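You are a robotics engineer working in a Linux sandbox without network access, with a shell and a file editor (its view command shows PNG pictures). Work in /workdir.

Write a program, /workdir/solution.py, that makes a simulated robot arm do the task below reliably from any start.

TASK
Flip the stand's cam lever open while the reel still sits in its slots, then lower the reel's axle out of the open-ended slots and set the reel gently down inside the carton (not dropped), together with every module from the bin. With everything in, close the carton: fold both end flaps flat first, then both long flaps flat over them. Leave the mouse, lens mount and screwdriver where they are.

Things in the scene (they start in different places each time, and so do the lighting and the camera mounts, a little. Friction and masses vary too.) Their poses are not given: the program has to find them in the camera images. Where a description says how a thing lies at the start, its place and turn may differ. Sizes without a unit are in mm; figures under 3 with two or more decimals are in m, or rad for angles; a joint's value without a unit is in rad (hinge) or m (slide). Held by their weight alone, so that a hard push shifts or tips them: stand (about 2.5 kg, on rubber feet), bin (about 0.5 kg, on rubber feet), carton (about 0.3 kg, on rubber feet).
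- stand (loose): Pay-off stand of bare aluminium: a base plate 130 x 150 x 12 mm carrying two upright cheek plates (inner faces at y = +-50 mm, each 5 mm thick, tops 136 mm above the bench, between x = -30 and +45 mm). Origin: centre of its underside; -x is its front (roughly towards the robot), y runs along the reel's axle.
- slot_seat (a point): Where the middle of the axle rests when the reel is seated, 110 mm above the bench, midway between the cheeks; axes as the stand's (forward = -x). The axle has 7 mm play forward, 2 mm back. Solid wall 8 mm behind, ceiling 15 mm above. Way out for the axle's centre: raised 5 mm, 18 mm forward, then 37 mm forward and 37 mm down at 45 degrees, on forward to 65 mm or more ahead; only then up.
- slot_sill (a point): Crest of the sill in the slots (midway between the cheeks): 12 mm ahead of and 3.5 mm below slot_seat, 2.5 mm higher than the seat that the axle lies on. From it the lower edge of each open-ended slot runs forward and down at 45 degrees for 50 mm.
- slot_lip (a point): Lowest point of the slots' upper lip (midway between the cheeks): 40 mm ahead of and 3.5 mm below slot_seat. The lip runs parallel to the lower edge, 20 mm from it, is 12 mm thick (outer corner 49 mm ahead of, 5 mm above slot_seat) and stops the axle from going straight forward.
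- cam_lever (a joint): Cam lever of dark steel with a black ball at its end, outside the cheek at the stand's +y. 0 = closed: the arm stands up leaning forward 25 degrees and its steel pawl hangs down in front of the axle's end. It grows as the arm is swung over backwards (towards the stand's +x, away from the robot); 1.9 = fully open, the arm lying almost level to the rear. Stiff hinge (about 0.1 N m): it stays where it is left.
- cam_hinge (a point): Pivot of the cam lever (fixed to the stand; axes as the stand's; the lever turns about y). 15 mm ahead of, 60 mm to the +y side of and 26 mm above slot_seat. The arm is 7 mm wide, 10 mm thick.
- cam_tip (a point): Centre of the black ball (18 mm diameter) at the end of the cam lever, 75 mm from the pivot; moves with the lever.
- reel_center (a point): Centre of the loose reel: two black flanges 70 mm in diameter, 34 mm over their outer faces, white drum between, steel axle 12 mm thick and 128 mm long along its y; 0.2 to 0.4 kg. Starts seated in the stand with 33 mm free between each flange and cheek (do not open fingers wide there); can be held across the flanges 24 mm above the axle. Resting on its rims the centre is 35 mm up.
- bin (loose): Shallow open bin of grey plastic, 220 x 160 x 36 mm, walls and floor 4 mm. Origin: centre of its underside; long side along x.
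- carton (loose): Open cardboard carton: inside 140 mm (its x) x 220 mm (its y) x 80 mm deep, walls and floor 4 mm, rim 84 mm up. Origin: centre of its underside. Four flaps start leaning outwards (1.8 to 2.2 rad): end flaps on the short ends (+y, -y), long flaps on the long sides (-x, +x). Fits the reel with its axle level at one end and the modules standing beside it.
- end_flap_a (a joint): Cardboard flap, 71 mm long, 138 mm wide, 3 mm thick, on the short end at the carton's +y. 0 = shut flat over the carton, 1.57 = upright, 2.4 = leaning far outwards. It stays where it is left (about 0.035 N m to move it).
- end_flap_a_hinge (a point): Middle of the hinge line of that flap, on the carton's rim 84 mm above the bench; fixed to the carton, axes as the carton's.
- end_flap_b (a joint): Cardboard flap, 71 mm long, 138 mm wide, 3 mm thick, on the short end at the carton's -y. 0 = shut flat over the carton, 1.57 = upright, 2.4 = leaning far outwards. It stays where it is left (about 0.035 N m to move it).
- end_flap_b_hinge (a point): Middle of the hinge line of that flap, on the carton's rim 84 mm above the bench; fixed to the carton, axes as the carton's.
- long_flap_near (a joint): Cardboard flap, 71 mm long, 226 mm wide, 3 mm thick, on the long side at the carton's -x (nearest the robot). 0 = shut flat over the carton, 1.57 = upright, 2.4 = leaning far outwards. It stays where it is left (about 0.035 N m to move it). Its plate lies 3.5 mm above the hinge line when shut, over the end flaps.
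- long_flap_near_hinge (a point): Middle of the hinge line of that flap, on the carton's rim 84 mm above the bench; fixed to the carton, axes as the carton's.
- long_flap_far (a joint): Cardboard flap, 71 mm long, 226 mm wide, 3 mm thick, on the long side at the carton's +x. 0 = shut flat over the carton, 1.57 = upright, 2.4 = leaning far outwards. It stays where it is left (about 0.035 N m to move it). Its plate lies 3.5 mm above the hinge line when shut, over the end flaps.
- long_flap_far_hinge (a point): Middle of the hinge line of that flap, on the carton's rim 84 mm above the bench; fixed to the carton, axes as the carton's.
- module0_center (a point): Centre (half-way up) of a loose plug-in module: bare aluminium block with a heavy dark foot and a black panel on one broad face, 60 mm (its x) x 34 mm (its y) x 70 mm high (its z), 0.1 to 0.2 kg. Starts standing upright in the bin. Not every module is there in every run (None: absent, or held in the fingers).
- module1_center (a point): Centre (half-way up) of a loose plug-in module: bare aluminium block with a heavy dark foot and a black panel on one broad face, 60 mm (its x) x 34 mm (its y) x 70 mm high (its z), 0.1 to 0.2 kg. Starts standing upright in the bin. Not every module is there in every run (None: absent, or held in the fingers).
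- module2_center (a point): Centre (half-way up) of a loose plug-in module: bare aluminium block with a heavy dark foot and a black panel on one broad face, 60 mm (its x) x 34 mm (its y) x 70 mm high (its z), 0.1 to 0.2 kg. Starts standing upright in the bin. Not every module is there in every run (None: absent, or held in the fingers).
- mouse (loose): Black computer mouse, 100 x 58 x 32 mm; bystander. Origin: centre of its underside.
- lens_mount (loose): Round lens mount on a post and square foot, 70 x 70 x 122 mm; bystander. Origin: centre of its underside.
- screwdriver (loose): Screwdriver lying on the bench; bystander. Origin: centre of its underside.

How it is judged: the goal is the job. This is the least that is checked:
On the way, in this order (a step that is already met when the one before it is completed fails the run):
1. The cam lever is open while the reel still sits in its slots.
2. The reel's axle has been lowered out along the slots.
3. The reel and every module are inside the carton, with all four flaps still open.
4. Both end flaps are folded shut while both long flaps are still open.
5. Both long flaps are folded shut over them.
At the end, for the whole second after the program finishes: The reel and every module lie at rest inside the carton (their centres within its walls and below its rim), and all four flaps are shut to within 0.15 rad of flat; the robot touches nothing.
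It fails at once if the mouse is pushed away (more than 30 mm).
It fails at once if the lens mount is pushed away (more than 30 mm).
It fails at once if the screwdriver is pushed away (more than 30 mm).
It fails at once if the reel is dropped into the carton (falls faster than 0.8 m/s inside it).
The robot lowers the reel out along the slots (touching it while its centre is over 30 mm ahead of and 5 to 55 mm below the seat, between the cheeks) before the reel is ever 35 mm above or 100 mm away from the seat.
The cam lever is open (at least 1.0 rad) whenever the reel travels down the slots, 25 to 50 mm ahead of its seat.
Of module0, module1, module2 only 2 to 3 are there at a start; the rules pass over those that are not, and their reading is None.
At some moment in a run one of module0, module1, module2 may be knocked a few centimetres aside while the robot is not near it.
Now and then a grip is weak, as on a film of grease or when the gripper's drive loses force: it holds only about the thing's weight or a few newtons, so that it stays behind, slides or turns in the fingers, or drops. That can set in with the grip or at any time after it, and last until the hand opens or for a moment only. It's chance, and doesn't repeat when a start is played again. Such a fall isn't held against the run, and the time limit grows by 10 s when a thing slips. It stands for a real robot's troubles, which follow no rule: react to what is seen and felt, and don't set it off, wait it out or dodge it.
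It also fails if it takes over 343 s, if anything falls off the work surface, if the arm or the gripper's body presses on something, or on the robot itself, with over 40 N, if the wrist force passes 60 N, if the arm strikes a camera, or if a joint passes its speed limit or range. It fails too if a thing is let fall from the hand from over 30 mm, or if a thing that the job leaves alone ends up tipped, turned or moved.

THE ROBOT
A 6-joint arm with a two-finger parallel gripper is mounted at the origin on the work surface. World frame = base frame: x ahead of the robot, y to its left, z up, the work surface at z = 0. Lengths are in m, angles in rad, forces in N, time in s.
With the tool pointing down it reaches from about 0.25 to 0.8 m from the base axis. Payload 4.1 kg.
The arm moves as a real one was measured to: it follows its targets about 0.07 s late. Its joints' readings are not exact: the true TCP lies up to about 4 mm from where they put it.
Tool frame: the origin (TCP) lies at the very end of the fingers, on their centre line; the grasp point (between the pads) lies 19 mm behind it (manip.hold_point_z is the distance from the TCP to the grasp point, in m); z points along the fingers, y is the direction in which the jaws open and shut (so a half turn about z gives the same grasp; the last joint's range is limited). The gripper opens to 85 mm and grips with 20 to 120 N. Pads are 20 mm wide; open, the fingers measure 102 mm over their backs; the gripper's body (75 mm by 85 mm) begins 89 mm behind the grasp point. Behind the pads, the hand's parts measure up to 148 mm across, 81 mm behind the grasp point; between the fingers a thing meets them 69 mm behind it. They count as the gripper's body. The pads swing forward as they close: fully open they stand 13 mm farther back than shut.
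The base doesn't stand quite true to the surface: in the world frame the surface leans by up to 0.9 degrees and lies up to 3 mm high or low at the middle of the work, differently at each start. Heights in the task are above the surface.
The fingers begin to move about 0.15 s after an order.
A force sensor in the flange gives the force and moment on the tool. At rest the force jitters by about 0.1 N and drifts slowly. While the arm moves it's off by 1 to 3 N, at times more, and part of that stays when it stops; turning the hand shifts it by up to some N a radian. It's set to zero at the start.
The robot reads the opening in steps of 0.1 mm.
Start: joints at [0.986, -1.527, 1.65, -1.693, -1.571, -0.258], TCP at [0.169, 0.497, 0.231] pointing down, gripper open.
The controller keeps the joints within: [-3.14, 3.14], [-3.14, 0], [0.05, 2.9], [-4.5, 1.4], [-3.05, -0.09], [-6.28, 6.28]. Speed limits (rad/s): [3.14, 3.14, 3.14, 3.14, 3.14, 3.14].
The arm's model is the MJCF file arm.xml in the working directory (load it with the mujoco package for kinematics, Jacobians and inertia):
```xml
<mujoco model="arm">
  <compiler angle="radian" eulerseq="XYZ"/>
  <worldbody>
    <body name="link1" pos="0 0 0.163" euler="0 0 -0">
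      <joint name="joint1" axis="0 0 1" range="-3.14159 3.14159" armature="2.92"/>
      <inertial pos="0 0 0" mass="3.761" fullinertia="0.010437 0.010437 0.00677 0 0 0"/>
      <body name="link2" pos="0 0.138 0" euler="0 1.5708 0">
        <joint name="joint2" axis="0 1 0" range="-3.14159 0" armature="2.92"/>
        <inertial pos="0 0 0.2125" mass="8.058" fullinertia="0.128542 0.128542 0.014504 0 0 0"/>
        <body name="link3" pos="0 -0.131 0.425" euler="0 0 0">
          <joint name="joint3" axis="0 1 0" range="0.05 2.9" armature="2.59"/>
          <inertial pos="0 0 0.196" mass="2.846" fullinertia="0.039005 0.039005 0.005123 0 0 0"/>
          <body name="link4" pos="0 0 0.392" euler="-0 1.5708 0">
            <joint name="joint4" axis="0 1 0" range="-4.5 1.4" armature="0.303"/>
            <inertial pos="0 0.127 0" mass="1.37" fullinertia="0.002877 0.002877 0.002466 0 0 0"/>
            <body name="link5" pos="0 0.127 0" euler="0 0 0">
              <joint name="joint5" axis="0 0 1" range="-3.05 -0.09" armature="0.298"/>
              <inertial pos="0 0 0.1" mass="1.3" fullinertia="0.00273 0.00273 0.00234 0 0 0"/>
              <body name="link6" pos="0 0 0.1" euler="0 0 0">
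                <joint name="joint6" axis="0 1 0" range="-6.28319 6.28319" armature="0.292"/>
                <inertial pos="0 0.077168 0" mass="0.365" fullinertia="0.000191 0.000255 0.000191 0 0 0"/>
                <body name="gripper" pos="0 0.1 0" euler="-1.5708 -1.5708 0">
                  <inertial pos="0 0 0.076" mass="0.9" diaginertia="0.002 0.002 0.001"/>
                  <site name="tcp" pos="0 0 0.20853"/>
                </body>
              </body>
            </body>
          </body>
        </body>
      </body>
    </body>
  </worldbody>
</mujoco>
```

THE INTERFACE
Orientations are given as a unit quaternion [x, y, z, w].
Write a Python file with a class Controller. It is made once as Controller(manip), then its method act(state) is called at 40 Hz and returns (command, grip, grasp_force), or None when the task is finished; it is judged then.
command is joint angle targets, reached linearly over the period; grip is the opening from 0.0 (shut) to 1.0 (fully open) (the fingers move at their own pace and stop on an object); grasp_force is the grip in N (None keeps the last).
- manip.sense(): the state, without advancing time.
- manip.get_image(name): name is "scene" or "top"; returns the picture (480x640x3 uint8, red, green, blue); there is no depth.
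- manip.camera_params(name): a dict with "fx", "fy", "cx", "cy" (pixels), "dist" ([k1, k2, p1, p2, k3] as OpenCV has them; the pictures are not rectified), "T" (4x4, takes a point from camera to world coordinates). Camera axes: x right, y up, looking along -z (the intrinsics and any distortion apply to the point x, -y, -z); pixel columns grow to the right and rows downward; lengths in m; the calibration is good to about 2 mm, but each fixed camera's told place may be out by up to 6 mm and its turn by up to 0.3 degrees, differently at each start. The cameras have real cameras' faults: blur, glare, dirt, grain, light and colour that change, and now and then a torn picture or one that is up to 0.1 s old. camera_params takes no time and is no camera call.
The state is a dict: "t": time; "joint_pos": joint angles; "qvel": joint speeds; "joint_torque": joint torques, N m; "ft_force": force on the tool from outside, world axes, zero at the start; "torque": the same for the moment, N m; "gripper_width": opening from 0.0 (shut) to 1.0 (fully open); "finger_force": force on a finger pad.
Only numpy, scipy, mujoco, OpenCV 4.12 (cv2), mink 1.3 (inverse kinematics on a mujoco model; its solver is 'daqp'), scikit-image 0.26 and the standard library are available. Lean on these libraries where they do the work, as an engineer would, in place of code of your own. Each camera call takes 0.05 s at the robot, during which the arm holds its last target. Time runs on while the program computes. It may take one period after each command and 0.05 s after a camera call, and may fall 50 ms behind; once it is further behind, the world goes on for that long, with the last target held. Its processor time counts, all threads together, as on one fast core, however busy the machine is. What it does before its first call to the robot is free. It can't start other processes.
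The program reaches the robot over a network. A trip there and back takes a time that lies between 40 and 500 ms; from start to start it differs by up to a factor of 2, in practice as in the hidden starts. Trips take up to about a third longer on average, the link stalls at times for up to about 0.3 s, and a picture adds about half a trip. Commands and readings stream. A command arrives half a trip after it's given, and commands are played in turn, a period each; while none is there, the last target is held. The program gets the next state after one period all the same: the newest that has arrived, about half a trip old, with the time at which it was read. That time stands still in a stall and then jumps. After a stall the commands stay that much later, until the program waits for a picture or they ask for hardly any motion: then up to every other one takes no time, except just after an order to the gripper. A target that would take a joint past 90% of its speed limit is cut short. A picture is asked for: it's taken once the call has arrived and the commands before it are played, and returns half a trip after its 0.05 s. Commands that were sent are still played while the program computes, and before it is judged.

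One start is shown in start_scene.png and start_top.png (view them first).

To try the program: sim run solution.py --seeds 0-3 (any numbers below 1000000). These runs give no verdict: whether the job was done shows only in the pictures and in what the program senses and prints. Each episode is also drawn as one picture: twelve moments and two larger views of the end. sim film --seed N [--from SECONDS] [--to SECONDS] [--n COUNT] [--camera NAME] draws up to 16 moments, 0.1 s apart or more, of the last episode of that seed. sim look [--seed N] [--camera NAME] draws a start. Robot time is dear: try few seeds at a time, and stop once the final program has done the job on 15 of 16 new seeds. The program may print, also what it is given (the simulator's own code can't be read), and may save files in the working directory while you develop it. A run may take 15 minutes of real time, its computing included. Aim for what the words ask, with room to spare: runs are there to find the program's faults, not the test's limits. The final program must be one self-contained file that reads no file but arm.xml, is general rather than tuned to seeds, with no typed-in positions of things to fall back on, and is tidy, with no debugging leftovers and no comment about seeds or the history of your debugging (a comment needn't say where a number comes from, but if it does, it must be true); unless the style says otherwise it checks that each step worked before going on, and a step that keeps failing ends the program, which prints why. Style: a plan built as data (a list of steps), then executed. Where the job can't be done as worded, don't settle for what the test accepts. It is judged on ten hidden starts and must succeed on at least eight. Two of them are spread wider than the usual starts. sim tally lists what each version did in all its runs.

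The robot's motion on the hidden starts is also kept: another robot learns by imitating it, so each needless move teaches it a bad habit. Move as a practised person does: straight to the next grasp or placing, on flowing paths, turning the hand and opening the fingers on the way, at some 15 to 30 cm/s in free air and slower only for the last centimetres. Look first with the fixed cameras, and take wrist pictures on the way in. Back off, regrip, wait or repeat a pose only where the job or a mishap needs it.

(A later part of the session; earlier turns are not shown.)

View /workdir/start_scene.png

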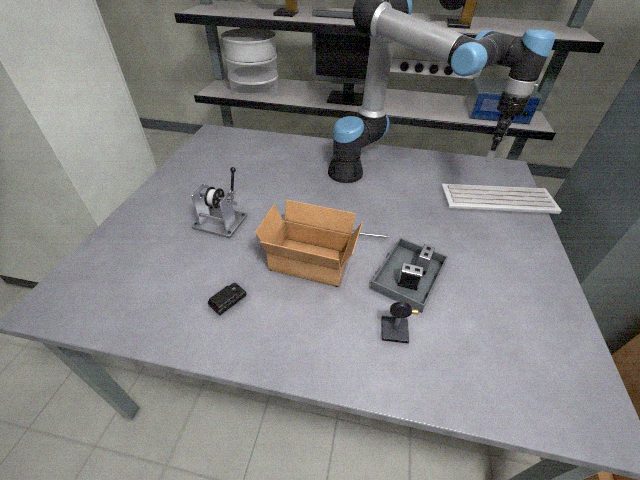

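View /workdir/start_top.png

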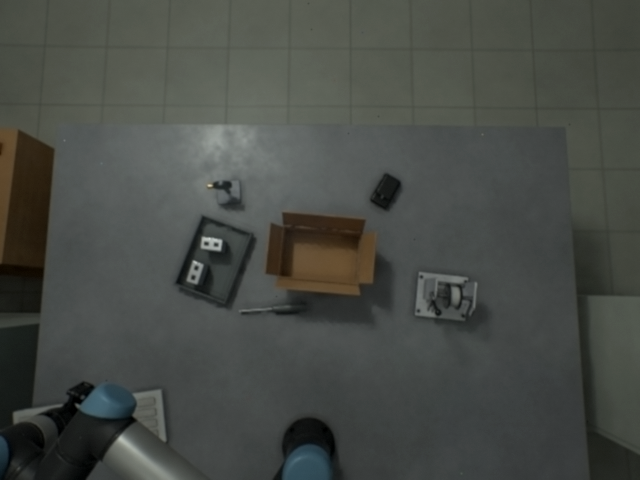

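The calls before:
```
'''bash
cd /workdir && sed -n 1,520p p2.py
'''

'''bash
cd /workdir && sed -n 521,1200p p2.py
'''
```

```text


# ---------------------------------------------------------------- what is where

FLAP_SHUT = 0.12


@dataclass(eq=False)
class Item:
    """A module or the reel."""
    pose: np.ndarray
    body: Shape
    packed: bool = False
    placed: bool = True  # False while it is in the hand or lost; `pose` is then where it was last
    looks: np.ndarray = None  # its top as the scene camera last saw it there

    @property
    def shape(self):
        return self.body.at(self.pose) if self.placed else NOTHING

    def top_in(self, scene):
        hx, hy, hz = self.body.halves[0]
        grid = apply(pose_frame(self.pose), plane_grid((-hx, hx, -hy, hy), 2 * hz, 2 * MM))
        return scene.rectified(scene.light, grid).ravel()


class World:
    """What is known about the things on the bench."""

    def __init__(self, views):
        cameras = [view.camera for view in views]
        _, (self.carton, self.stand) = calibrate(cameras, [find_carton(views), find_stand(views)], (0.1, 0.1))
        self.flaps = flap_angles(views, self.carton, [2.0] * 4, np.arange(1.7, 2.32, 0.05))
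        self.lever, self.reel, self.modules = 0.0, Item(offset(self.stand, SEAT), REEL), []
        self.first_views, self.bin, self.trusted = views, NOTHING, True
        upright = [fit for fit in find_upright(views, AREA, NOTHING, 8) if self.has_room(fit[0][0])][:3]

        fits = [[fit_carton([v], self.carton, self.flaps)[0] for v in views],
                [refine([v], loaded_stand, self.stand, ON_BENCH) for v in views]]
        fits += [poses for poses, seen in upright if seen.min() > SURE - 0.1]
        self.bench, poses = calibrate(cameras, fits, [0.1, 0.1] + [0.065] * (len(fits) - 2))

        self.carton, self.flaps = fit_carton(views, poses[0], self.flaps)
        self.stand = refine(views, loaded_stand, poses[1], ON_BENCH, carton_shape(self.carton, self.flaps))
        self.reel.pose = offset(self.stand, SEAT)
        for poses, seen in upright:
            self.modules.append(Item(poses[seen.argmax()], MODULE))
            self.put(self.modules[-1], locate(views, MODULE.at, poses[seen.argmax()], 10 * MM, 0)[0], views[-1])
        if len(self.modules) < 2:
            raise Failure(f"only {len(self.modules)} modules are in view")
        self.source = np.mean([module.pose for module in self.modules], axis=0)

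    @property
    def loose(self):
        return [module for module in self.modules if not module.packed]

    @property
    def reel_end(self):
        """The end of the carton (+1 or -1 along its y) that is nearer the stand."""
        return np.sign(relative(self.carton, self.stand)[1])

    @property
    def seated(self):
        return np.linalg.norm(relative(self.stand, self.reel.pose)[:3] - SEAT) < 15 * MM

    def fixtures(self):
        stand = STAND.at(self.stand) + lever_shape(self.stand, self.lever)
        return carton_shape(self.carton, self.flaps) + stand + self.bin

    def solids(self, *without):
        """Everything known, but for the items named."""
        return self.fixtures() + join(i.shape for i in (*self.modules, self.reel) if i not in without)

    def has_room(self, pose, *without):
        """Whether an upright module could stand there."""
        return MODULE.at(pose).clearance(self.solids(*without))[0] > -6 * MM

    def in_carton(self, pose):
        return np.all(np.abs(relative(self.carton, pose)[:2]) < mm(70, 110))

    def put(self, item, pose, scene):
        """Records that the item has been seen at this pose."""
        item.pose, item.placed, item.looks = pose, True, None
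        item.packed = self.in_carton(pose) and item.shape.corners()[..., 2].max() < 84 * MM
        if item is not self.reel:
            item.looks = item.top_in(scene)

    def sight(self, module, views, cover):
        """The module's pose if it is still about where it was, else None. The scene view comes last."""
        if module.looks is not None and np.corrcoef(module.looks, module.top_in(views[-1]))[0, 1] > 0.85:
            return module.pose
        shape, others = module.body.at(module.pose), cover + self.solids(module)
        if module.packed and max(len(view.visible(shape, others)[0]) for view in views) < len(shape.edges) / 2:
            return module.pose
        pose, _ = locate(views, module.body.at, module.pose, 5 * MM, 0.05, others)
        seen = max(evidence([view], module.body.at(pose), others)[0] for view in views)
        return pose if seen > (SURE - 0.05 if module.body is MODULE else 0.3) else None

    def track(self, modules, views, cover):
        """Follows the modules, should they have been knocked aside; returns whether all were found."""
        for module, pose in [(module, self.sight(module, views, cover)) for module in modules]:
            module.placed = pose is not None
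            if module.placed and pose is not module.pose:
                self.put(module, pose, views[-1])
        for module in modules:
            if not module.placed:
                self.find_upright_again(module, views, 0.12, cover)
        return all(module.placed for module in modules)

    def find_upright_again(self, module, views, reach, cover):
        pose = self.find_standing(views, module.pose, reach, cover)
        if pose is not None:
            module.body = MODULE
            self.put(module, pose, views[-1])

    def find_standing(self, views, near, reach, cover):
        """The pose of an upright module that is not yet accounted for, or None."""
        area = (near[0] - reach, near[0] + reach, near[1] - reach, near[1] + reach)
        others = cover + self.fixtures()
        for poses, seen in find_upright(views, area, others, 6):
            if self.has_room(poses[seen.argmax()]):
                return refine(views, MODULE.at, poses[seen.argmax()], ON_BENCH, others)
        return None

    def track_fixtures(self, views, cover):
        choices, shut = np.arange(0, 2.42, 0.04), self.flaps == 0
        for _ in range(2):
            self.flaps = flap_angles(views, self.carton, self.flaps, choices, cover)
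            self.carton, _ = search(views, lambda p: carton_shape(p, self.flaps), self.carton, 12 * MM, 3 * MM,
                                    span(0.06, 0.03), cover)
        self.carton, angles = fit_carton(views, self.carton, self.flaps, cover)
        self.flaps = np.where(shut, 0, np.maximum(angles, FLAP_SHUT))  # shut is what has been felt to be
        self.track_stand(views, cover, 15 * MM)

    def track_stand(self, views, cover, reach):
        """Updates the stand if it has shifted, the lever, and the reel if that was in its seat."""
        cover, seated = cover + carton_shape(self.carton, self.flaps), self.seated
        reel = REEL.moved(frame(SEAT)) if seated else NOTHING
        pose, score = locate(views, (STAND + reel).at, self.stand, reach, 4 * reach, cover)
        if score > 0.06 + evidence(views, (STAND + reel).at(self.stand), cover)[0]:
            self.stand = pose
        cover += STAND.at(self.stand)
        angles = np.arange(0, 1.95, 0.05)
        self.lever = angles[np.argmax([evidence(views, lever_shape(self.stand, a), cover)[0] for a in angles])]
        if seated:
            seat = offset(self.stand, SEAT)
            slides = np.outer(span(12, 1.5), pose_frame(seat)[:3, 1]) * MM
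            scores = evidence(views, REEL.at(seat), cover, slides)
            self.reel.pose, self.reel.placed = seat + (*slides[scores.argmax()], 0), scores.max() > 0.22

    def recover(self, views, cover, held=None):
        """Finds everything again after a mishap, but for the item that is held."""
        self.track_fixtures(views, cover)
        if not self.loose and self.flaps.min() < 1:
            return
        reel = self.reel
        if reel.packed:
            pose, score = locate(views, REEL.at, reel.pose, 40 * MM, 0.5, cover + self.fixtures())
            reel.pose = pose if score > 0.12 else reel.pose
        self.track([module for module in self.modules if module.placed], views, cover)
        for item in (*self.modules, reel):
            if not item.placed and item is not held:
                self.find_lost(item, views, cover)

    def find_lost(self, item, views, cover):
        if item is self.reel:
            name, reaches, bodies = "reel", (0.25, 0.55), [(REEL, 37 * MM)]
        else:
            self.find_upright_again(item, views, 0.25, cover)
            name, reaches, bodies = "module", (0.16, 0.32), [(body, 2 * MM) for body in TOPPLED]
            if np.all(np.abs(relative(self.carton, item.pose)[:2]) < mm(120, 160)):
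                bodies += [(body, 74 * MM) for body in (MODULE, *TOPPLED[:2])]
        if not item.placed and self.bin is NOTHING:
            pose, _ = search(self.first_views, BIN.at, self.source * (1, 1, 0, 0), 0.08, 5 * MM, span(1.5, 0.075))
            self.bin = BIN.at(locate(self.first_views, BIN.at, pose, 5 * MM, 0.05)[0])
        for reach in reaches:
            if not item.placed:
                body, pose, score = find_fallen(views, self.first_views, bodies, item.pose, reach, self.solids(), cover)
                if score > 0.2:
                    item.body = body
                    self.put(item, pose, views[-1])
        if not item.placed and not item.packed:
            raise Failure(f"the {name} is nowhere to be seen")
        item.placed = True  # if packed, it cannot have left the carton

    def row(self):
        """The modules' places in the carton's frame: side by side, those in view of the scene camera first."""
        return mm(*[(x, -44 * self.reel_end, 4) for x in (-44, 0, 44)])


# ---------------------------------------------------------------- choosing grips and places

FULL_OPENING = 85 * MM


@dataclass
class Grip:
    """How an item is taken: the hand's pose in the item's frame, and openings in m."""
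    hand: np.ndarray
    width: float
    opening: float

    @property
    def release(self):
        return min(self.width + 12 * MM, FULL_OPENING)


def hand_at(pose, opening):
    return hand_shape(round(opening / MM)).at(pose)


def choose_module_grip(module, others):
    """A mark and the grip with most room for the fingers; across the length if that fits."""
    length, thickness, height = 2 * module.body.halves[0] / MM
    options = []
    for turn, width, slide, bonus in ((np.pi / 2, length, 5, 10 * (length < 65)), (0, thickness, 10, 0)):
        for spare, side, depth in product((26, 16), (0, -slide, slide), (30, 20)):
            opening = min(width + spare, 85)
            hand = offset((0, 0, 0, turn), mm(side, 0, max(height - depth, 8)))
            room = hand_at(offset(module.pose, hand[:3], turn), opening * MM).clearance(others)[0] / MM
            mark = min(room, (opening - width) / 2, 10) + bonus * (room > 2) - 0.2 * abs(side) + 0.2 * (depth - 30)
            options.append((mark, Grip(hand, width * MM, opening * MM)))
    return max(options, key=lambda option: option[0])


def choose_module(world):
    """The loose module to take next.

    Those nearer the robot go first, so that the hand does not hide the rest. One that can only be
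    taken across its thickness goes before them, as it needs room on both sides in the carton.
    """
    def mark(module):
        awkward = choose_module_grip(module, world.fixtures())[1].width < 50 * MM
        ease = choose_module_grip(module, world.solids(module))[0]
        return ease + 20 * (awkward and ease > 3) - 8 * module.pose[0]

    return max(world.loose, key=mark)


def choose_place(world, item, grip):
    """The item's pose in the carton, with room for it and for the hand, or None if there is none."""
    others = world.solids(item)
    if item is world.reel:  # aslant across its end, which leaves more play than square across
        wishes, enough = mm((0, 48 * world.reel_end, 39)), 16 * MM
        yaw, turns = item.pose[3] - world.carton[3], span(np.pi / 2, np.pi / 12)
        others += join(MODULE.at(offset(world.carton, point, np.pi / 2)) for point in world.row())
    else:
        wishes, enough, yaw, turns = world.row(), 9 * MM, np.pi / 2, (0, np.pi / 2)
    spots = np.array([(x, y, 0) for x in span(52, 4) for y in span(92, 4)]) * MM
    shifts = spots @ pose_frame(world.carton)[:3, :3].T
    detour = (np.linalg.norm((spots[:, None] - wishes)[..., :2], axis=2) + 12 * MM * np.arange(len(wishes))).min(1)
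    load, options = item.body + hand_at(grip.hand, grip.release), []
    for turn in turns:
        pose = offset(world.carton, (0, 0, wishes[0][2]), yaw + turn)
        room = load.at(pose).clearance(others, shifts)
        marks = np.minimum(room, enough) - 0.1 * detour - 2 * MM * abs(turn) - (room < 4 * MM)
        best = marks.argmax()
        options.append((marks[best], room[best], pose + (*shifts[best], 0)))
    _, room, pose = max(options, key=lambda option: option[0])
    return pose if room >= 4 * MM else None


# ---------------------------------------------------------------- motion

FAST, STEADY, CAREFUL = 0.28, 0.15, 0.05  # m/s
ACCELERATION = 0.9
TURN_LENGTH = 0.17   # path length that a radian of yaw counts as
TALLEST_BYSTANDER = 122 * MM
GRIP_FORCE = 20.0    # N; low, so that a load slides in the fingers before the wrist is overloaded


@dataclass(eq=False)
class Leg:
    """A straight piece of path to `pose`; the corner there is rounded over `blend`."""
    pose: np.ndarray
    speed: float = FAST
    blend: float = 0.045
    opening: float = None  # ordered as the leg begins


def raised(pose, height):
    return pose + (0, 0, height, 0)


def trajectory(start, legs):
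    """Poses along the legs, one per period, and the leg that each belongs to."""
    scale = np.array([1, 1, 1, TURN_LENGTH])
    ends = np.array([start] + [leg.pose for leg in legs]) * scale
    kept = np.flatnonzero(np.linalg.norm(np.diff(ends, axis=0), axis=1) > 0.05 * MM)
    if not len(kept):
        return np.array([legs[-1].pose]), np.array([len(legs) - 1])
    ends = np.vstack([ends[:1], ends[kept + 1]])
    lengths = np.linalg.norm(np.diff(ends, axis=0), axis=1)
    ways = np.diff(ends, axis=0) / lengths[:, None]
    shares = lengths * [0.9 if k in (0, len(kept) - 1) and len(kept) > 2 else 0.45 for k in range(len(kept))]
    blends = [0] + [min(legs[i].blend, shares[k], shares[k + 1]) for k, i in enumerate(kept[:-1])] + [0]
    points, owners = [], []
    for k, i in enumerate(kept):
        a, b = ends[k] + ways[k] * blends[k], ends[k + 1] - ways[k] * blends[k + 1]
        piece = np.linspace(a, b, 2 + int(np.linalg.norm(b - a) / MM), endpoint=False)
        if k + 1 < len(kept):
            u = np.linspace(0, 1, 4 + int(blends[k + 1] / MM), endpoint=False)[:, None]
            piece = np.vstack([piece, b + blends[k + 1] * ((2 - u) * u * ways[k] + u * u * ways[k + 1])])
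        points.append(piece)
        late = len(u) // 2 if k + 1 < len(kept) else 0
        owners += [i] * (len(piece) - late) + [kept[min(k + 1, len(kept) - 1)]] * late
    points, owners = np.vstack([*points, ends[-1]]), np.array([*owners, len(legs) - 1])

    steps = np.linalg.norm(np.diff(points, axis=0), axis=1)
    way = np.concatenate([[0], np.cumsum(steps)])
    bend = np.linalg.norm(np.gradient(np.gradient(points, way, axis=0), way, axis=0), axis=1)
    limit = np.minimum(np.array([leg.speed for leg in legs])[owners] ** 2, 1.3 * ACCELERATION / (bend + 1e-6))
    limit[[0, -1]] = 0
    gain = 2 * ACCELERATION * way
    speed = np.sqrt(np.maximum(np.minimum(np.minimum.accumulate(limit - gain) + gain,
                                          np.minimum.accumulate((limit + gain)[::-1])[::-1] - gain), 0))
    times = np.concatenate([[0], np.cumsum(2 * steps / (speed[:-1] + speed[1:]))])
    ticks = np.arange(-DT, times[-1] + 3 * DT, DT)
    poses = np.column_stack([np.interp(ticks, times, column) for column in points.T])
    poses = gaussian_filter1d(poses, 1.2, axis=0, mode="nearest", radius=2) / scale
    return poses, owners[np.minimum(np.searchsorted(times, ticks), len(owners) - 1)]


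def route(start, goal, solids, radius, hang=0.0, opening=None, last=STEADY):
    """Legs from start to goal, taut over whatever lies within `radius` of the straight way.

    `hang` is how far a load reaches below the TCP. The opening is ordered once the hand is clear.
    """
    way = goal[:2] - start[:2]
    length = max(np.linalg.norm(way), MM)
    along = np.array([way, (-way[1], way[0])]) / length
    corners = solids.corners()
    s, side = np.moveaxis((corners[..., :2] - start[:2]) @ along.T, -1, 0)
    tops = [(0, TALLEST_BYSTANDER), (length, TALLEST_BYSTANDER)] if length > 0.1 else []
    for first, final, left, right, top in zip(s.min(1) - radius, s.max(1) + radius, side.max(1), side.min(1),
                                              corners[..., 2].max(1)):
        if left > -radius and right < radius and final > 0 and first < length:
            tops += [(max(first, 0), top), (min(final, length), top)]
    tops = [(0, start[2]), (length, goal[2])] + [(s, z + hang + 22 * MM) for s, z in tops]
    hull = cv2.convexHull(np.float32(tops + [(0, -1), (length, -1)]))[:, 0]
    legs = []
    for s, z in sorted(hull[hull[:, 1] > 0].tolist()):
        pose = start + (goal - start) * s / length
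        pose[2] = z
        legs.append(Leg(pose, opening=opening if legs else None))
    if legs[-1].pose[2] > goal[2] + MM:
        return legs + [Leg(goal, last)]
    return legs[:-1] + [Leg(goal, opening=opening)]


class Arm:
    """The arm and hand, pointing down. Its motions are generators that yield once per period."""

    def __init__(self):
        model = mujoco.MjModel.from_xml_path("arm.xml")
        model.jnt_range[2, 0] = 0.35  # out of reach, the hand leans rather than the elbow locking
        self.joints, self.sensed = mink.Configuration(model), mink.Configuration(model)
        self.task = mink.FrameTask("tcp", "site", position_cost=1.0, orientation_cost=0.03)
        self.limits = [mink.ConfigurationLimit(model),
                       mink.VelocityLimit(model, {f"joint{k}": 1.3 for k in range(1, 7)})]
        self.state, self.pose, self.bench = None, None, np.eye(4)
        self.opening = FULL_OPENING
        # The TCP as the cameras see it less where the joints put it, and the covariance of that.
        self.error, self.doubt = mm(-3.5, 0, -2.2), np.diag(mm(3, 3, 2.6) ** 2)

    def update(self, state):
        if self.state is None:
            self.joints.update(state["joint_pos"])
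        self.state = state

    def work_on(self, bench):
        self.bench = bench
        T = np.linalg.inv(bench) @ self.joints.get_transform_frame_to_world("tcp", "site").as_matrix()
        self.pose = np.append(T[:3, 3] + self.error, np.arctan2(T[1, 0], T[0, 0]))

    @property
    def command(self):
        return self.joints.q, self.opening / FULL_OPENING, GRIP_FORCE

    @property
    def width(self):
        return self.state["gripper_width"] * FULL_OPENING

    @property
    def squeeze(self):
        return self.state["finger_force"]

    @property
    def felt(self):
        """The TCP's place in the bench frame at the last reading."""
        self.sensed.update(self.state["joint_pos"])
        place = self.sensed.get_transform_frame_to_world("tcp", "site").translation()
        return apply(np.linalg.inv(self.bench), place) + self.error

    def shape(self):
        """Boxes round the hand and the links, for what they hide."""
        shape = hand_at(self.pose, self.opening)
        for link, centre, half in (("link2", (0, 0, 212), (55, 55, 270)), ("link3", (0, 0, 196), (48, 48, 250)),
                                   ("link4", (0, 80, 0), (45, 95, 55)), ("link5", (0, 0, 70), (45, 58, 80))):
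            T = self.joints.get_transform_frame_to_world(link, "body").as_matrix()
            shape += box(centre, half).moved(np.linalg.inv(self.bench) @ T)
        return shape

    def facing(self, pose, period=np.pi):
        """The pose with the one of its like yaws that takes least turning."""
        yaw = self.pose[3] + wrap(pose[3] - self.pose[3], period)
        if abs(yaw) > np.pi:
            yaw -= np.sign(yaw) * period
        return np.append(pose[:3], yaw)

    def aim(self, pose):
        self.doubt += np.eye(3) * 4e-6 * np.linalg.norm(pose[:3] - self.pose[:3])
        self.pose = pose
        T = self.bench @ frame(pose[:3] - self.error, (0, 0, pose[3])) @ np.diag([1, -1, -1, 1])
        self.task.set_target(mink.SE3.from_matrix(T))
        for _ in range(2):
            self.joints.integrate_inplace(mink.solve_ik(self.joints, [self.task], DT, "daqp", 1e-8, limits=self.limits), DT)

    def correct(self, directions, miss, noise):
        """Takes in that the TCP was found `miss` from its pose along the directions (Kalman update)."""
        H = np.array(directions, float)
        gain = self.doubt @ H.T @ np.linalg.inv(H @ self.doubt @ H.T + np.eye(len(H)) * noise ** 2)
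        change = gain @ miss
        self.error, self.doubt = self.error + change, self.doubt - gain @ H @ self.doubt
        self.pose = self.pose + (*change, 0)

    def follow(self, legs, stop=lambda leg: False):
        """Runs along the legs; brakes and returns True as soon as `stop(present leg)` holds."""
        poses, owners = trajectory(self.pose, legs)
        for k, (pose, owner) in enumerate(zip(poses, owners)):
            if stop(legs[owner]):
                count = int(np.linalg.norm(pose[:3] - self.pose[:3]) / DT ** 2 / 2.0)
                for at in k - 1 + np.cumsum(np.linspace(1, 0, count + 2)[1:-1]):
                    self.aim(np.array([np.interp(at, np.arange(len(poses)), column) for column in poses.T]))
                    yield
                return True
            for leg in legs[:owner + 1]:
                self.opening = self.opening if leg.opening is None else leg.opening
            self.aim(pose)
            yield
        return False

    def creep(self, depth, lead, stop):
        """Sinks by at most `depth` until `stop()`; returns whether that happened.

        The target never runs more than `lead` ahead of the readings, which bounds the force of a
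        contact however late the link reports it.
        """
        lowest = self.pose[2] - depth
        for _ in range(round(8 / DT)):
            if stop():
                return True
            lag = self.felt[2] - self.pose[2]
            if self.pose[2] <= lowest and lag < 0.6 * MM:
                break
            sink = np.clip(lead - lag, 0, lead * DT / 0.25)
            self.aim(raised(self.pose, -sink * (self.pose[2] > lowest)))
            yield
        return False

    def wait(self, longest, until=lambda: False):
        """Holds still until the condition is met, or for `longest` seconds; returns whether it was."""
        for _ in range(round(longest / DT)):
            if until():
                return True
            yield
        return False


class Feeler:
    """Compares the force on the hand with what it was shortly before; ask it once per period."""

    def __init__(self, arm):
        self.arm, self.past = arm, []

    def forces(self):
        self.past.append(self.arm.state["ft_force"])
        before = self.past[-32:-5] if len(self.past) > 11 else self.past[-3:]
        return np.median(self.past[-3:], axis=0), np.median(before, axis=0)

    def touch(self):
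        now, before = self.forces()
        return now[2] - before[2] > 2.5

    def bump(self):
        now, before = self.forces()
        return np.linalg.norm(now) - np.linalg.norm(before) > 11


# ---------------------------------------------------------------- the job

REEL_GRIP = Grip(np.append(mm(0, 0, 15), 0), 34 * MM, 58 * MM)
SLOT_PATH = mm((0, 0, 5), (-18, 0, 5), (-55, 0, -32), (-76, 0, -32))  # of the axle, from its seat
LEVER_OPEN = 1.72
FINGER_HALF = 10 * MM
PAD_STIFFNESS = 17 / MM  # N of grip per m of opening


@dataclass
class Load:
    """An item in the hand: where it was taken, the legs that lead clear of there, the width read."""
    item: Item
    grip: Grip
    start: np.ndarray
    width: float
    way_out: list = field(default_factory=list)

    @property
    def hang(self):
        return self.grip.hand[2] - self.item.body.corners()[..., 2].min()


@dataclass
class Step:
    name: str
    run: Callable
    done: Callable
    failures_left: int = 3
```

```text
class Controller:
    def __init__(self, manip):
        self.manip, self.arm, self.world = manip, Arm(), None
        self.cameras = {name: Camera(manip.camera_params(name)) for name in ("top", "scene")}
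        self.finished = False
        self.job = self.execute(self.plan())

    def act(self, state):
        self.arm.update(state)
        return None if next(self.job, "over") == "over" else self.arm.command

    def plan(self):
        def shut(pair):
            return lambda: all(self.world.flaps[i] < FLAP_SHUT for i in pair)

        return [
            Step("find the things", self.survey, lambda: self.world is not None and self.world.trusted),
            Step("open the cam lever", self.open_lever, lambda: self.world.lever > 1.3 or not self.world.seated),
            Step("pack the reel", self.pack_reel, lambda: self.world.reel.packed, 5),
            Step("pack the modules", self.pack_module, lambda: not self.world.loose, 8),
            Step("fold the end flaps", partial(self.fold_flap, (0, 1)), shut((0, 1))),
            Step("fold the long flaps", partial(self.fold_flap, (2, 3)), shut((2, 3))),
            Step("lift the hand clear", self.lift_clear, lambda: self.finished),
        ]

    def execute(self, plan):
        """Always runs the first step that is not done, so one that comes undone is taken up again."""
        while step := next((step for step in plan if not step.done()), None):
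            try:
                yield from step.run()
            except Failure as failure:
                step.failures_left -= 1
                print(f"{self.arm.state['t']:.1f} s, {step.name}: {failure}")
                if step.failures_left == 0:
                    print(f"Stopped: could not {step.name}: {failure}.")
                    return
        print("Done: the carton is packed and shut.")

    def mishap(self, why):
        """A failure after which everything has to be looked for again."""
        self.world.trusted = False
        return Failure(why)

    # ---- looking

    def look(self, *names):
        """Views from the named cameras, once the arm has come to rest."""
        yield from self.arm.wait(3 * DT)
        images = [self.manip.get_image(name) for name in names]
        return [View(self.cameras[name], image) for name, image in zip(names, images)]

    def way_back(self, hang=0.0):
        """Legs that take the arm out from under the top camera."""
        pose = self.arm.pose
        y = np.copysign(np.clip(abs(pose[1]), 0.25, 0.4), pose[1])
        return route(pose, np.array([0.22, y, 0.22, pose[3]]), self.world.solids(), 70 * MM, hang)

    def survey(self):
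        if self.world is None:
            self.world = World((yield from self.look("top", "scene")))
            self.arm.work_on(self.world.bench)
        else:
            yield from self.arm.follow(self.way_back())
            self.world.recover((yield from self.look("top", "scene")), self.arm.shape())
            self.world.trusted = True

    def sight_hand(self, scene):
        """Corrects the arm's pose by where the hand is in the picture."""
        arm, solids = self.arm, self.world.solids()
        ray = scene.camera.eye - arm.pose[:3] - (0, 0, 0.1)
        across = np.linalg.svd(ray[None])[2][1:]
        hand, shifts = hand_at(arm.pose, arm.opening), square(14 * MM, 2 * MM)[:, :2]
        miss = shifts[evidence([scene], hand, solids, shifts @ across).argmax()]
        miss = refine([scene], lambda m: hand.moved(frame(m @ across)), miss, mm(5, 5), solids)
        if evidence([scene], hand.moved(frame(miss @ across)), solids)[0] > 0.25:
            arm.correct(across, miss, 1.2 * MM)

    # ---- picking and placing

    def hand_for(self, pose, grip):
        return self.arm.facing(offset(pose, grip.hand[:3], grip.hand[3]))

    def take(self, item, grip, speed):
        """Goes down from just above the item and grips it; returns the load."""
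        arm, goal = self.arm, self.hand_for(item.pose, grip)
        yield from arm.follow([Leg(raised(goal, 42 * MM), STEADY, opening=grip.opening), Leg(goal, speed)])
        arm.opening = 0.0
        yield from arm.wait(1.5, lambda: arm.width < grip.width - 6 * MM
                            or (arm.width < grip.width + 2 * MM and arm.squeeze > 0.7 * GRIP_FORCE))
        if abs(arm.width - grip.width) > 5 * MM or arm.squeeze < 0.5 * GRIP_FORCE:
            why = f"no firm grip ({arm.width / MM:.0f} mm, {arm.squeeze:.0f} N)"
            missed = abs(arm.width - grip.width) > 5 * MM
            yield from self.let_go(grip.opening)
            raise self.mishap(why) if missed else Failure(why)
        item.placed = False
        return Load(item, grip, arm.pose, arm.width)

    def let_go(self, opening):
        self.arm.opening = opening
        yield from self.arm.wait(0.25)

    def slipped(self, load):
        return self.arm.width < load.width - 5 * MM or self.arm.squeeze < 0.5

    def check_hold(self, load):
        """Fails if the load has left the fingers, noting where to look for it."""
        arm, item = self.arm, load.item
        if not self.slipped(load):
            return
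        arm.opening = load.grip.release
        carried = np.linalg.norm((arm.felt - load.start[:3])[:2])
        item.placed = carried < 65 * MM
        if carried < 10 * MM and item is not self.world.reel:
            raise Failure("it stayed behind")
        if not item.placed:
            item.pose, item.looks = np.append(arm.felt, arm.pose[3]), None
        raise self.mishap("it slipped out of the fingers")

    def haul(self, load, legs, landing=None):
        """Follows the legs with the load; on the landing leg the grip is eased to soften the touch."""
        arm, feeler, bumps = self.arm, Feeler(self.arm), []

        def stop(leg):
            if leg is landing and arm.opening == 0:
                arm.opening = arm.width + max(arm.squeeze - GRIP_FORCE / 2, 0) / PAD_STIFFNESS
            if feeler.bump():
                bumps.append(leg)
            return self.slipped(load) or bumps

        yield from arm.follow(legs, stop)
        self.check_hold(load)
        if bumps and bumps[0] is not landing:
            yield from self.put_back(load, bumps[0])
            raise self.mishap("it ran into something")
        return feeler, bool(bumps)

    def put_back(self, load, bumped=None):
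        """Returns the load to where it was taken from."""
        arm, out = self.arm, load.way_out
        if bumped in out:
            legs = out[:out.index(bumped)][::-1]
        else:
            clear = out[-1].pose if out else raised(load.start, 24 * MM)
            legs = route(arm.pose, clear, self.world.solids(), 65 * MM, load.hang) + out[::-1]
        yield from arm.follow([Leg(leg.pose, leg.speed, 2 * MM if leg in out else leg.blend) for leg in legs]
                              + [Leg(raised(load.start, 4 * MM), CAREFUL)])
        yield from arm.creep(45 * MM, 1.3 * MM, Feeler(arm).touch)
        yield from self.let_go(load.grip.release)
        load.item.placed = True

    def way_in(self, load, start, place):
        """Legs that end with the load a little above its place in the carton."""
        above = raised(self.hand_for(place, load.grip), 24 * MM)
        return route(start, above, self.world.solids(), 65 * MM, load.hang)

    def set_down(self, load, legs, place):
        """Follows the legs into the carton, lowers the load until it is felt to rest, and lets go."""
        item, landing = load.item, Leg(raised(legs[-1].pose, -20 * MM), CAREFUL)
        legs[-1].blend = 2 * MM
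        feeler, landed = yield from self.haul(load, legs + [landing], landing)
        if not landed:
            landed = yield from self.arm.creep(14 * MM, 2.2 * MM, lambda: feeler.touch() or self.slipped(load))
        self.check_hold(load)
        yield from self.let_go(load.grip.release)
        item.pose, item.placed, item.packed, item.looks = place, True, True, None
        if not landed:
            raise self.mishap("it did not meet the carton's floor")

    def no_room(self):
        """A failure for want of room; has the packed module that is most astray packed again."""
        world = self.world
        packed = [module for module in world.modules if module.packed]
        if packed:
            max(packed, key=lambda m: np.linalg.norm(world.row() - relative(world.carton, m.pose)[:3], axis=1).min()
                ).packed = False
        return Failure("there is no room for it in the carton")

    def pack_module(self):
        arm, world = self.arm, self.world
        module = choose_module(world)
        grip = choose_module_grip(module, world.solids(module))[1]
        hover = raised(self.hand_for(module.pose, grip), 60 * MM)
        yield from arm.follow(route(arm.pose, hover, world.solids(), 55 * MM, opening=grip.opening))
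        scene, = yield from self.look("scene")
        self.sight_hand(scene)
        if not world.in_carton(module.pose) and not world.track(world.loose, [scene], arm.shape()):
            raise self.mishap("a module is no longer where it was")
        mark, grip = choose_module_grip(module, world.solids(module))
        if mark < 0 and choose_module(world) is not module:
            raise Failure("another module is now in the way")
        if mark < -6:
            raise self.mishap("there is no room for the fingers")
        place = choose_place(world, module, grip)
        if place is None:
            raise self.no_room()
        load = yield from self.take(module, grip, 0.1)
        if any(other.packed for other in world.modules) and not world.in_carton(module.pose):
            place = yield from self.check_place(load, place)
        yield from self.set_down(load, self.way_in(load, arm.pose, place), place)

    def check_place(self, load, place):
        """Carries the load to just short of its place and looks whether the packed modules have moved.

        Returns the place, or another one if they have.
        """
        arm, world = self.arm, self.world
        *legs, top, _ = self.way_in(load, arm.pose, place)
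        back = (load.start - top.pose) * (1, 1, 0, 0)
        legs = [leg for leg in legs if np.linalg.norm((leg.pose - top.pose)[:2]) > 80 * MM]
        yield from self.haul(load, legs + [Leg(top.pose + back / np.linalg.norm(back) * 60 * MM)])
        views = yield from self.look("scene")
        cover = arm.shape() + load.item.body.at(offset(arm.pose, (0, 0, -load.hang), -load.grip.hand[3]))
        if all(world.sight(module, views, cover) is not None for module in world.modules if module.packed):
            return place
        print(f"{arm.state['t']:.1f} s: a module has moved in the carton")
        yield from self.haul(load, self.way_back(load.hang))
        try:
            world.recover((yield from self.look("top", "scene")), arm.shape(), load.item)
            place = choose_place(world, load.item, load.grip)
            if place is None:
                raise self.no_room()
        except Failure:
            yield from self.put_back(load)
            raise
        return place

    def open_lever(self):
        """Sweeps the lever over with the nearly shut fingertips, then looks from above the reel."""
        arm, world = self.arm, self.world

        def at(angle, gap=0.0):
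            """The hand's pose with its rear corner on the lever's arm."""
            corner = apply(frame(PIVOT, (0, angle - LEVER_LEAN, 0)), mm(-3.5, 0, 56))
            return arm.facing(offset(world.stand, corner - (FINGER_HALF + gap, 0, 0)))

        legs = route(arm.pose, at(min(world.lever, 0.6), 28 * MM), world.solids(), 50 * MM, opening=4 * MM)
        legs[-1].blend = 10 * MM
        legs += [Leg(at(angle), 0.1, 5 * MM) for angle in np.linspace(LEVER_LEAN + 0.2, LEVER_OPEN, 7)]
        legs[-1].blend = MM
        legs.append(Leg(raised(legs[-1].pose, 22 * MM), STEADY))
        yield from self.look_at_reel(legs + [Leg(self.reel_hover(), STEADY, opening=REEL_GRIP.opening)])
        if world.lever <= 1.3:
            raise Failure(f"the lever stands at {world.lever:.2f} rad")

    def reel_hover(self):
        return raised(self.hand_for(self.world.reel.pose, REEL_GRIP), 48 * MM)

    def look_at_reel(self, legs):
        """Goes to just above the reel, checks the stand, and looks for a module that was overlooked."""
        arm, world = self.arm, self.world
        yield from arm.follow(legs)
        views = yield from self.look("top", "scene")
        self.sight_hand(views[1])
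        cover = arm.shape()
        if not world.seated:
            world.reel.pose = locate(views, REEL.at, world.reel.pose, 20 * MM, 0.1, cover + world.solids(world.reel))[0]
            return
        world.track_stand(views, cover, 5 * MM)
        if not world.reel.placed:
            raise self.mishap("the reel is not in its seat")
        searching = world.track(world.loose, views, cover) and len(world.modules) < 3
        overlooked = world.find_standing(views, world.source, 0.16, cover) if searching else None
        for module in world.modules:
            module.placed = True  # one that is hidden from here is looked for when its turn comes
        if overlooked is not None:
            world.modules.append(Item(overlooked, MODULE))
            world.put(world.modules[-1], overlooked, views[1])

    def pack_reel(self):
        arm, world, reel = self.arm, self.world, self.world.reel
        if np.linalg.norm(arm.pose[:3] - self.reel_hover()[:3]) > 20 * MM:
            yield from self.look_at_reel(route(arm.pose, self.reel_hover(), world.solids(), 55 * MM, opening=REEL_GRIP.opening))
        place = choose_place(world, reel, REEL_GRIP)
        if place is None:
            raise self.no_room()
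        seated = world.seated
        load = yield from self.take(reel, REEL_GRIP, 0.07)
        if seated:
            turn = pose_frame(world.stand)[:3, :3]
            load.way_out = [Leg(arm.pose + (*turn @ point, 0), CAREFUL, 2 * MM) for point in SLOT_PATH]
            load.way_out[-1].blend = 8 * MM
            load.way_out.append(Leg(raised(load.way_out[-1].pose, 70 * MM), STEADY))
        start = load.way_out[-1].pose if seated else arm.pose
        yield from self.set_down(load, load.way_out + self.way_in(load, start, place), place)

    # ---- closing the carton

    def fold_flap(self, pair):
        """Folds the nearer open flap of the pair with the shut fingertips and presses it flat."""
        arm, world = self.arm, self.world
        i = min((i for i in pair if world.flaps[i] >= FLAP_SHUT),
                key=lambda i: np.linalg.norm(FLAPS[i].hinge(world.carton)[:2] - arm.pose[:2]))
        flap, angle = FLAPS[i], world.flaps[i]
        hinge, skin, radius = flap.hinge(world.carton), (flap.lift + 1.5) * MM, 57 * MM
        yaw = arm.facing(hinge, np.pi / 2)[3]
        half = FINGER_HALF if abs(wrap(yaw - hinge[3], np.pi)) < 0.1 else 8 * MM

        def at(a, side, gap=0.0):
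            """The hand's pose with the fingers against the flap's outer face, the flap at angle a."""
            if a > np.pi / 2:
                x, z = 71 * MM * np.cos(a), max(71 * MM * np.sin(a) - 14 * MM, 128 * MM - hinge[2] - skin * np.cos(a))
            else:
                x, z = radius * np.cos(a), radius * np.sin(a)
            point = (x - skin * np.sin(a) - half - gap, side, z + skin * np.cos(a))
            return np.append(offset(hinge, point)[:3], yaw)

        stand, gap = STAND.at(world.stand) + lever_shape(world.stand, world.lever), 11 * MM
        side = max(span(flap.half - 20, 7) * MM, key=lambda side: min(
            hand_at(at(angle, side, gap), 0).clearance(stand)[0], 15 * MM) - 0.05 * abs(side))
        flat, doubt = at(0, side), 3.5 * np.sqrt(arm.doubt[2, 2])
        above = raised(flat, doubt)
        if angle > 0.5:
            legs = route(arm.pose, at(angle, side, gap), world.solids(), 25 * MM, opening=0.0)
            legs[-1].blend = 4 * MM
            legs += [Leg(at(a, side), 0.13, 5 * MM) for a in np.linspace(angle, 0.25, 11)[1:]]
        else:
            legs = route(arm.pose, raised(flat, 45 * MM), world.solids(), 25 * MM, opening=0.0)
        feeler = Feeler(arm)
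        blocked = yield from arm.follow(legs + [Leg(above, CAREFUL)], lambda leg: feeler.bump())
        touched = blocked or (yield from arm.creep(2 * doubt + 4 * MM, 1.8 * MM, feeler.touch))
        height = arm.felt[2] - flat[2]
        if not touched or abs(height) > doubt + 3 * MM:
            raise self.mishap(f"the {flap.name} " + ("is held up" if touched else "was not felt"))
        arm.correct([(0, 0, 1)], [-height], 0.5 * MM)
        world.flaps[i] = 0.0

    def lift_clear(self):
        arm = self.arm
        yield from arm.follow([Leg(raised(arm.pose, 80 * MM))])
        if not (yield from arm.wait(1.5, lambda: abs(arm.felt[2] - arm.pose[2]) < 10 * MM)):
            raise Failure("the hand did not rise")
        self.finished = True
```

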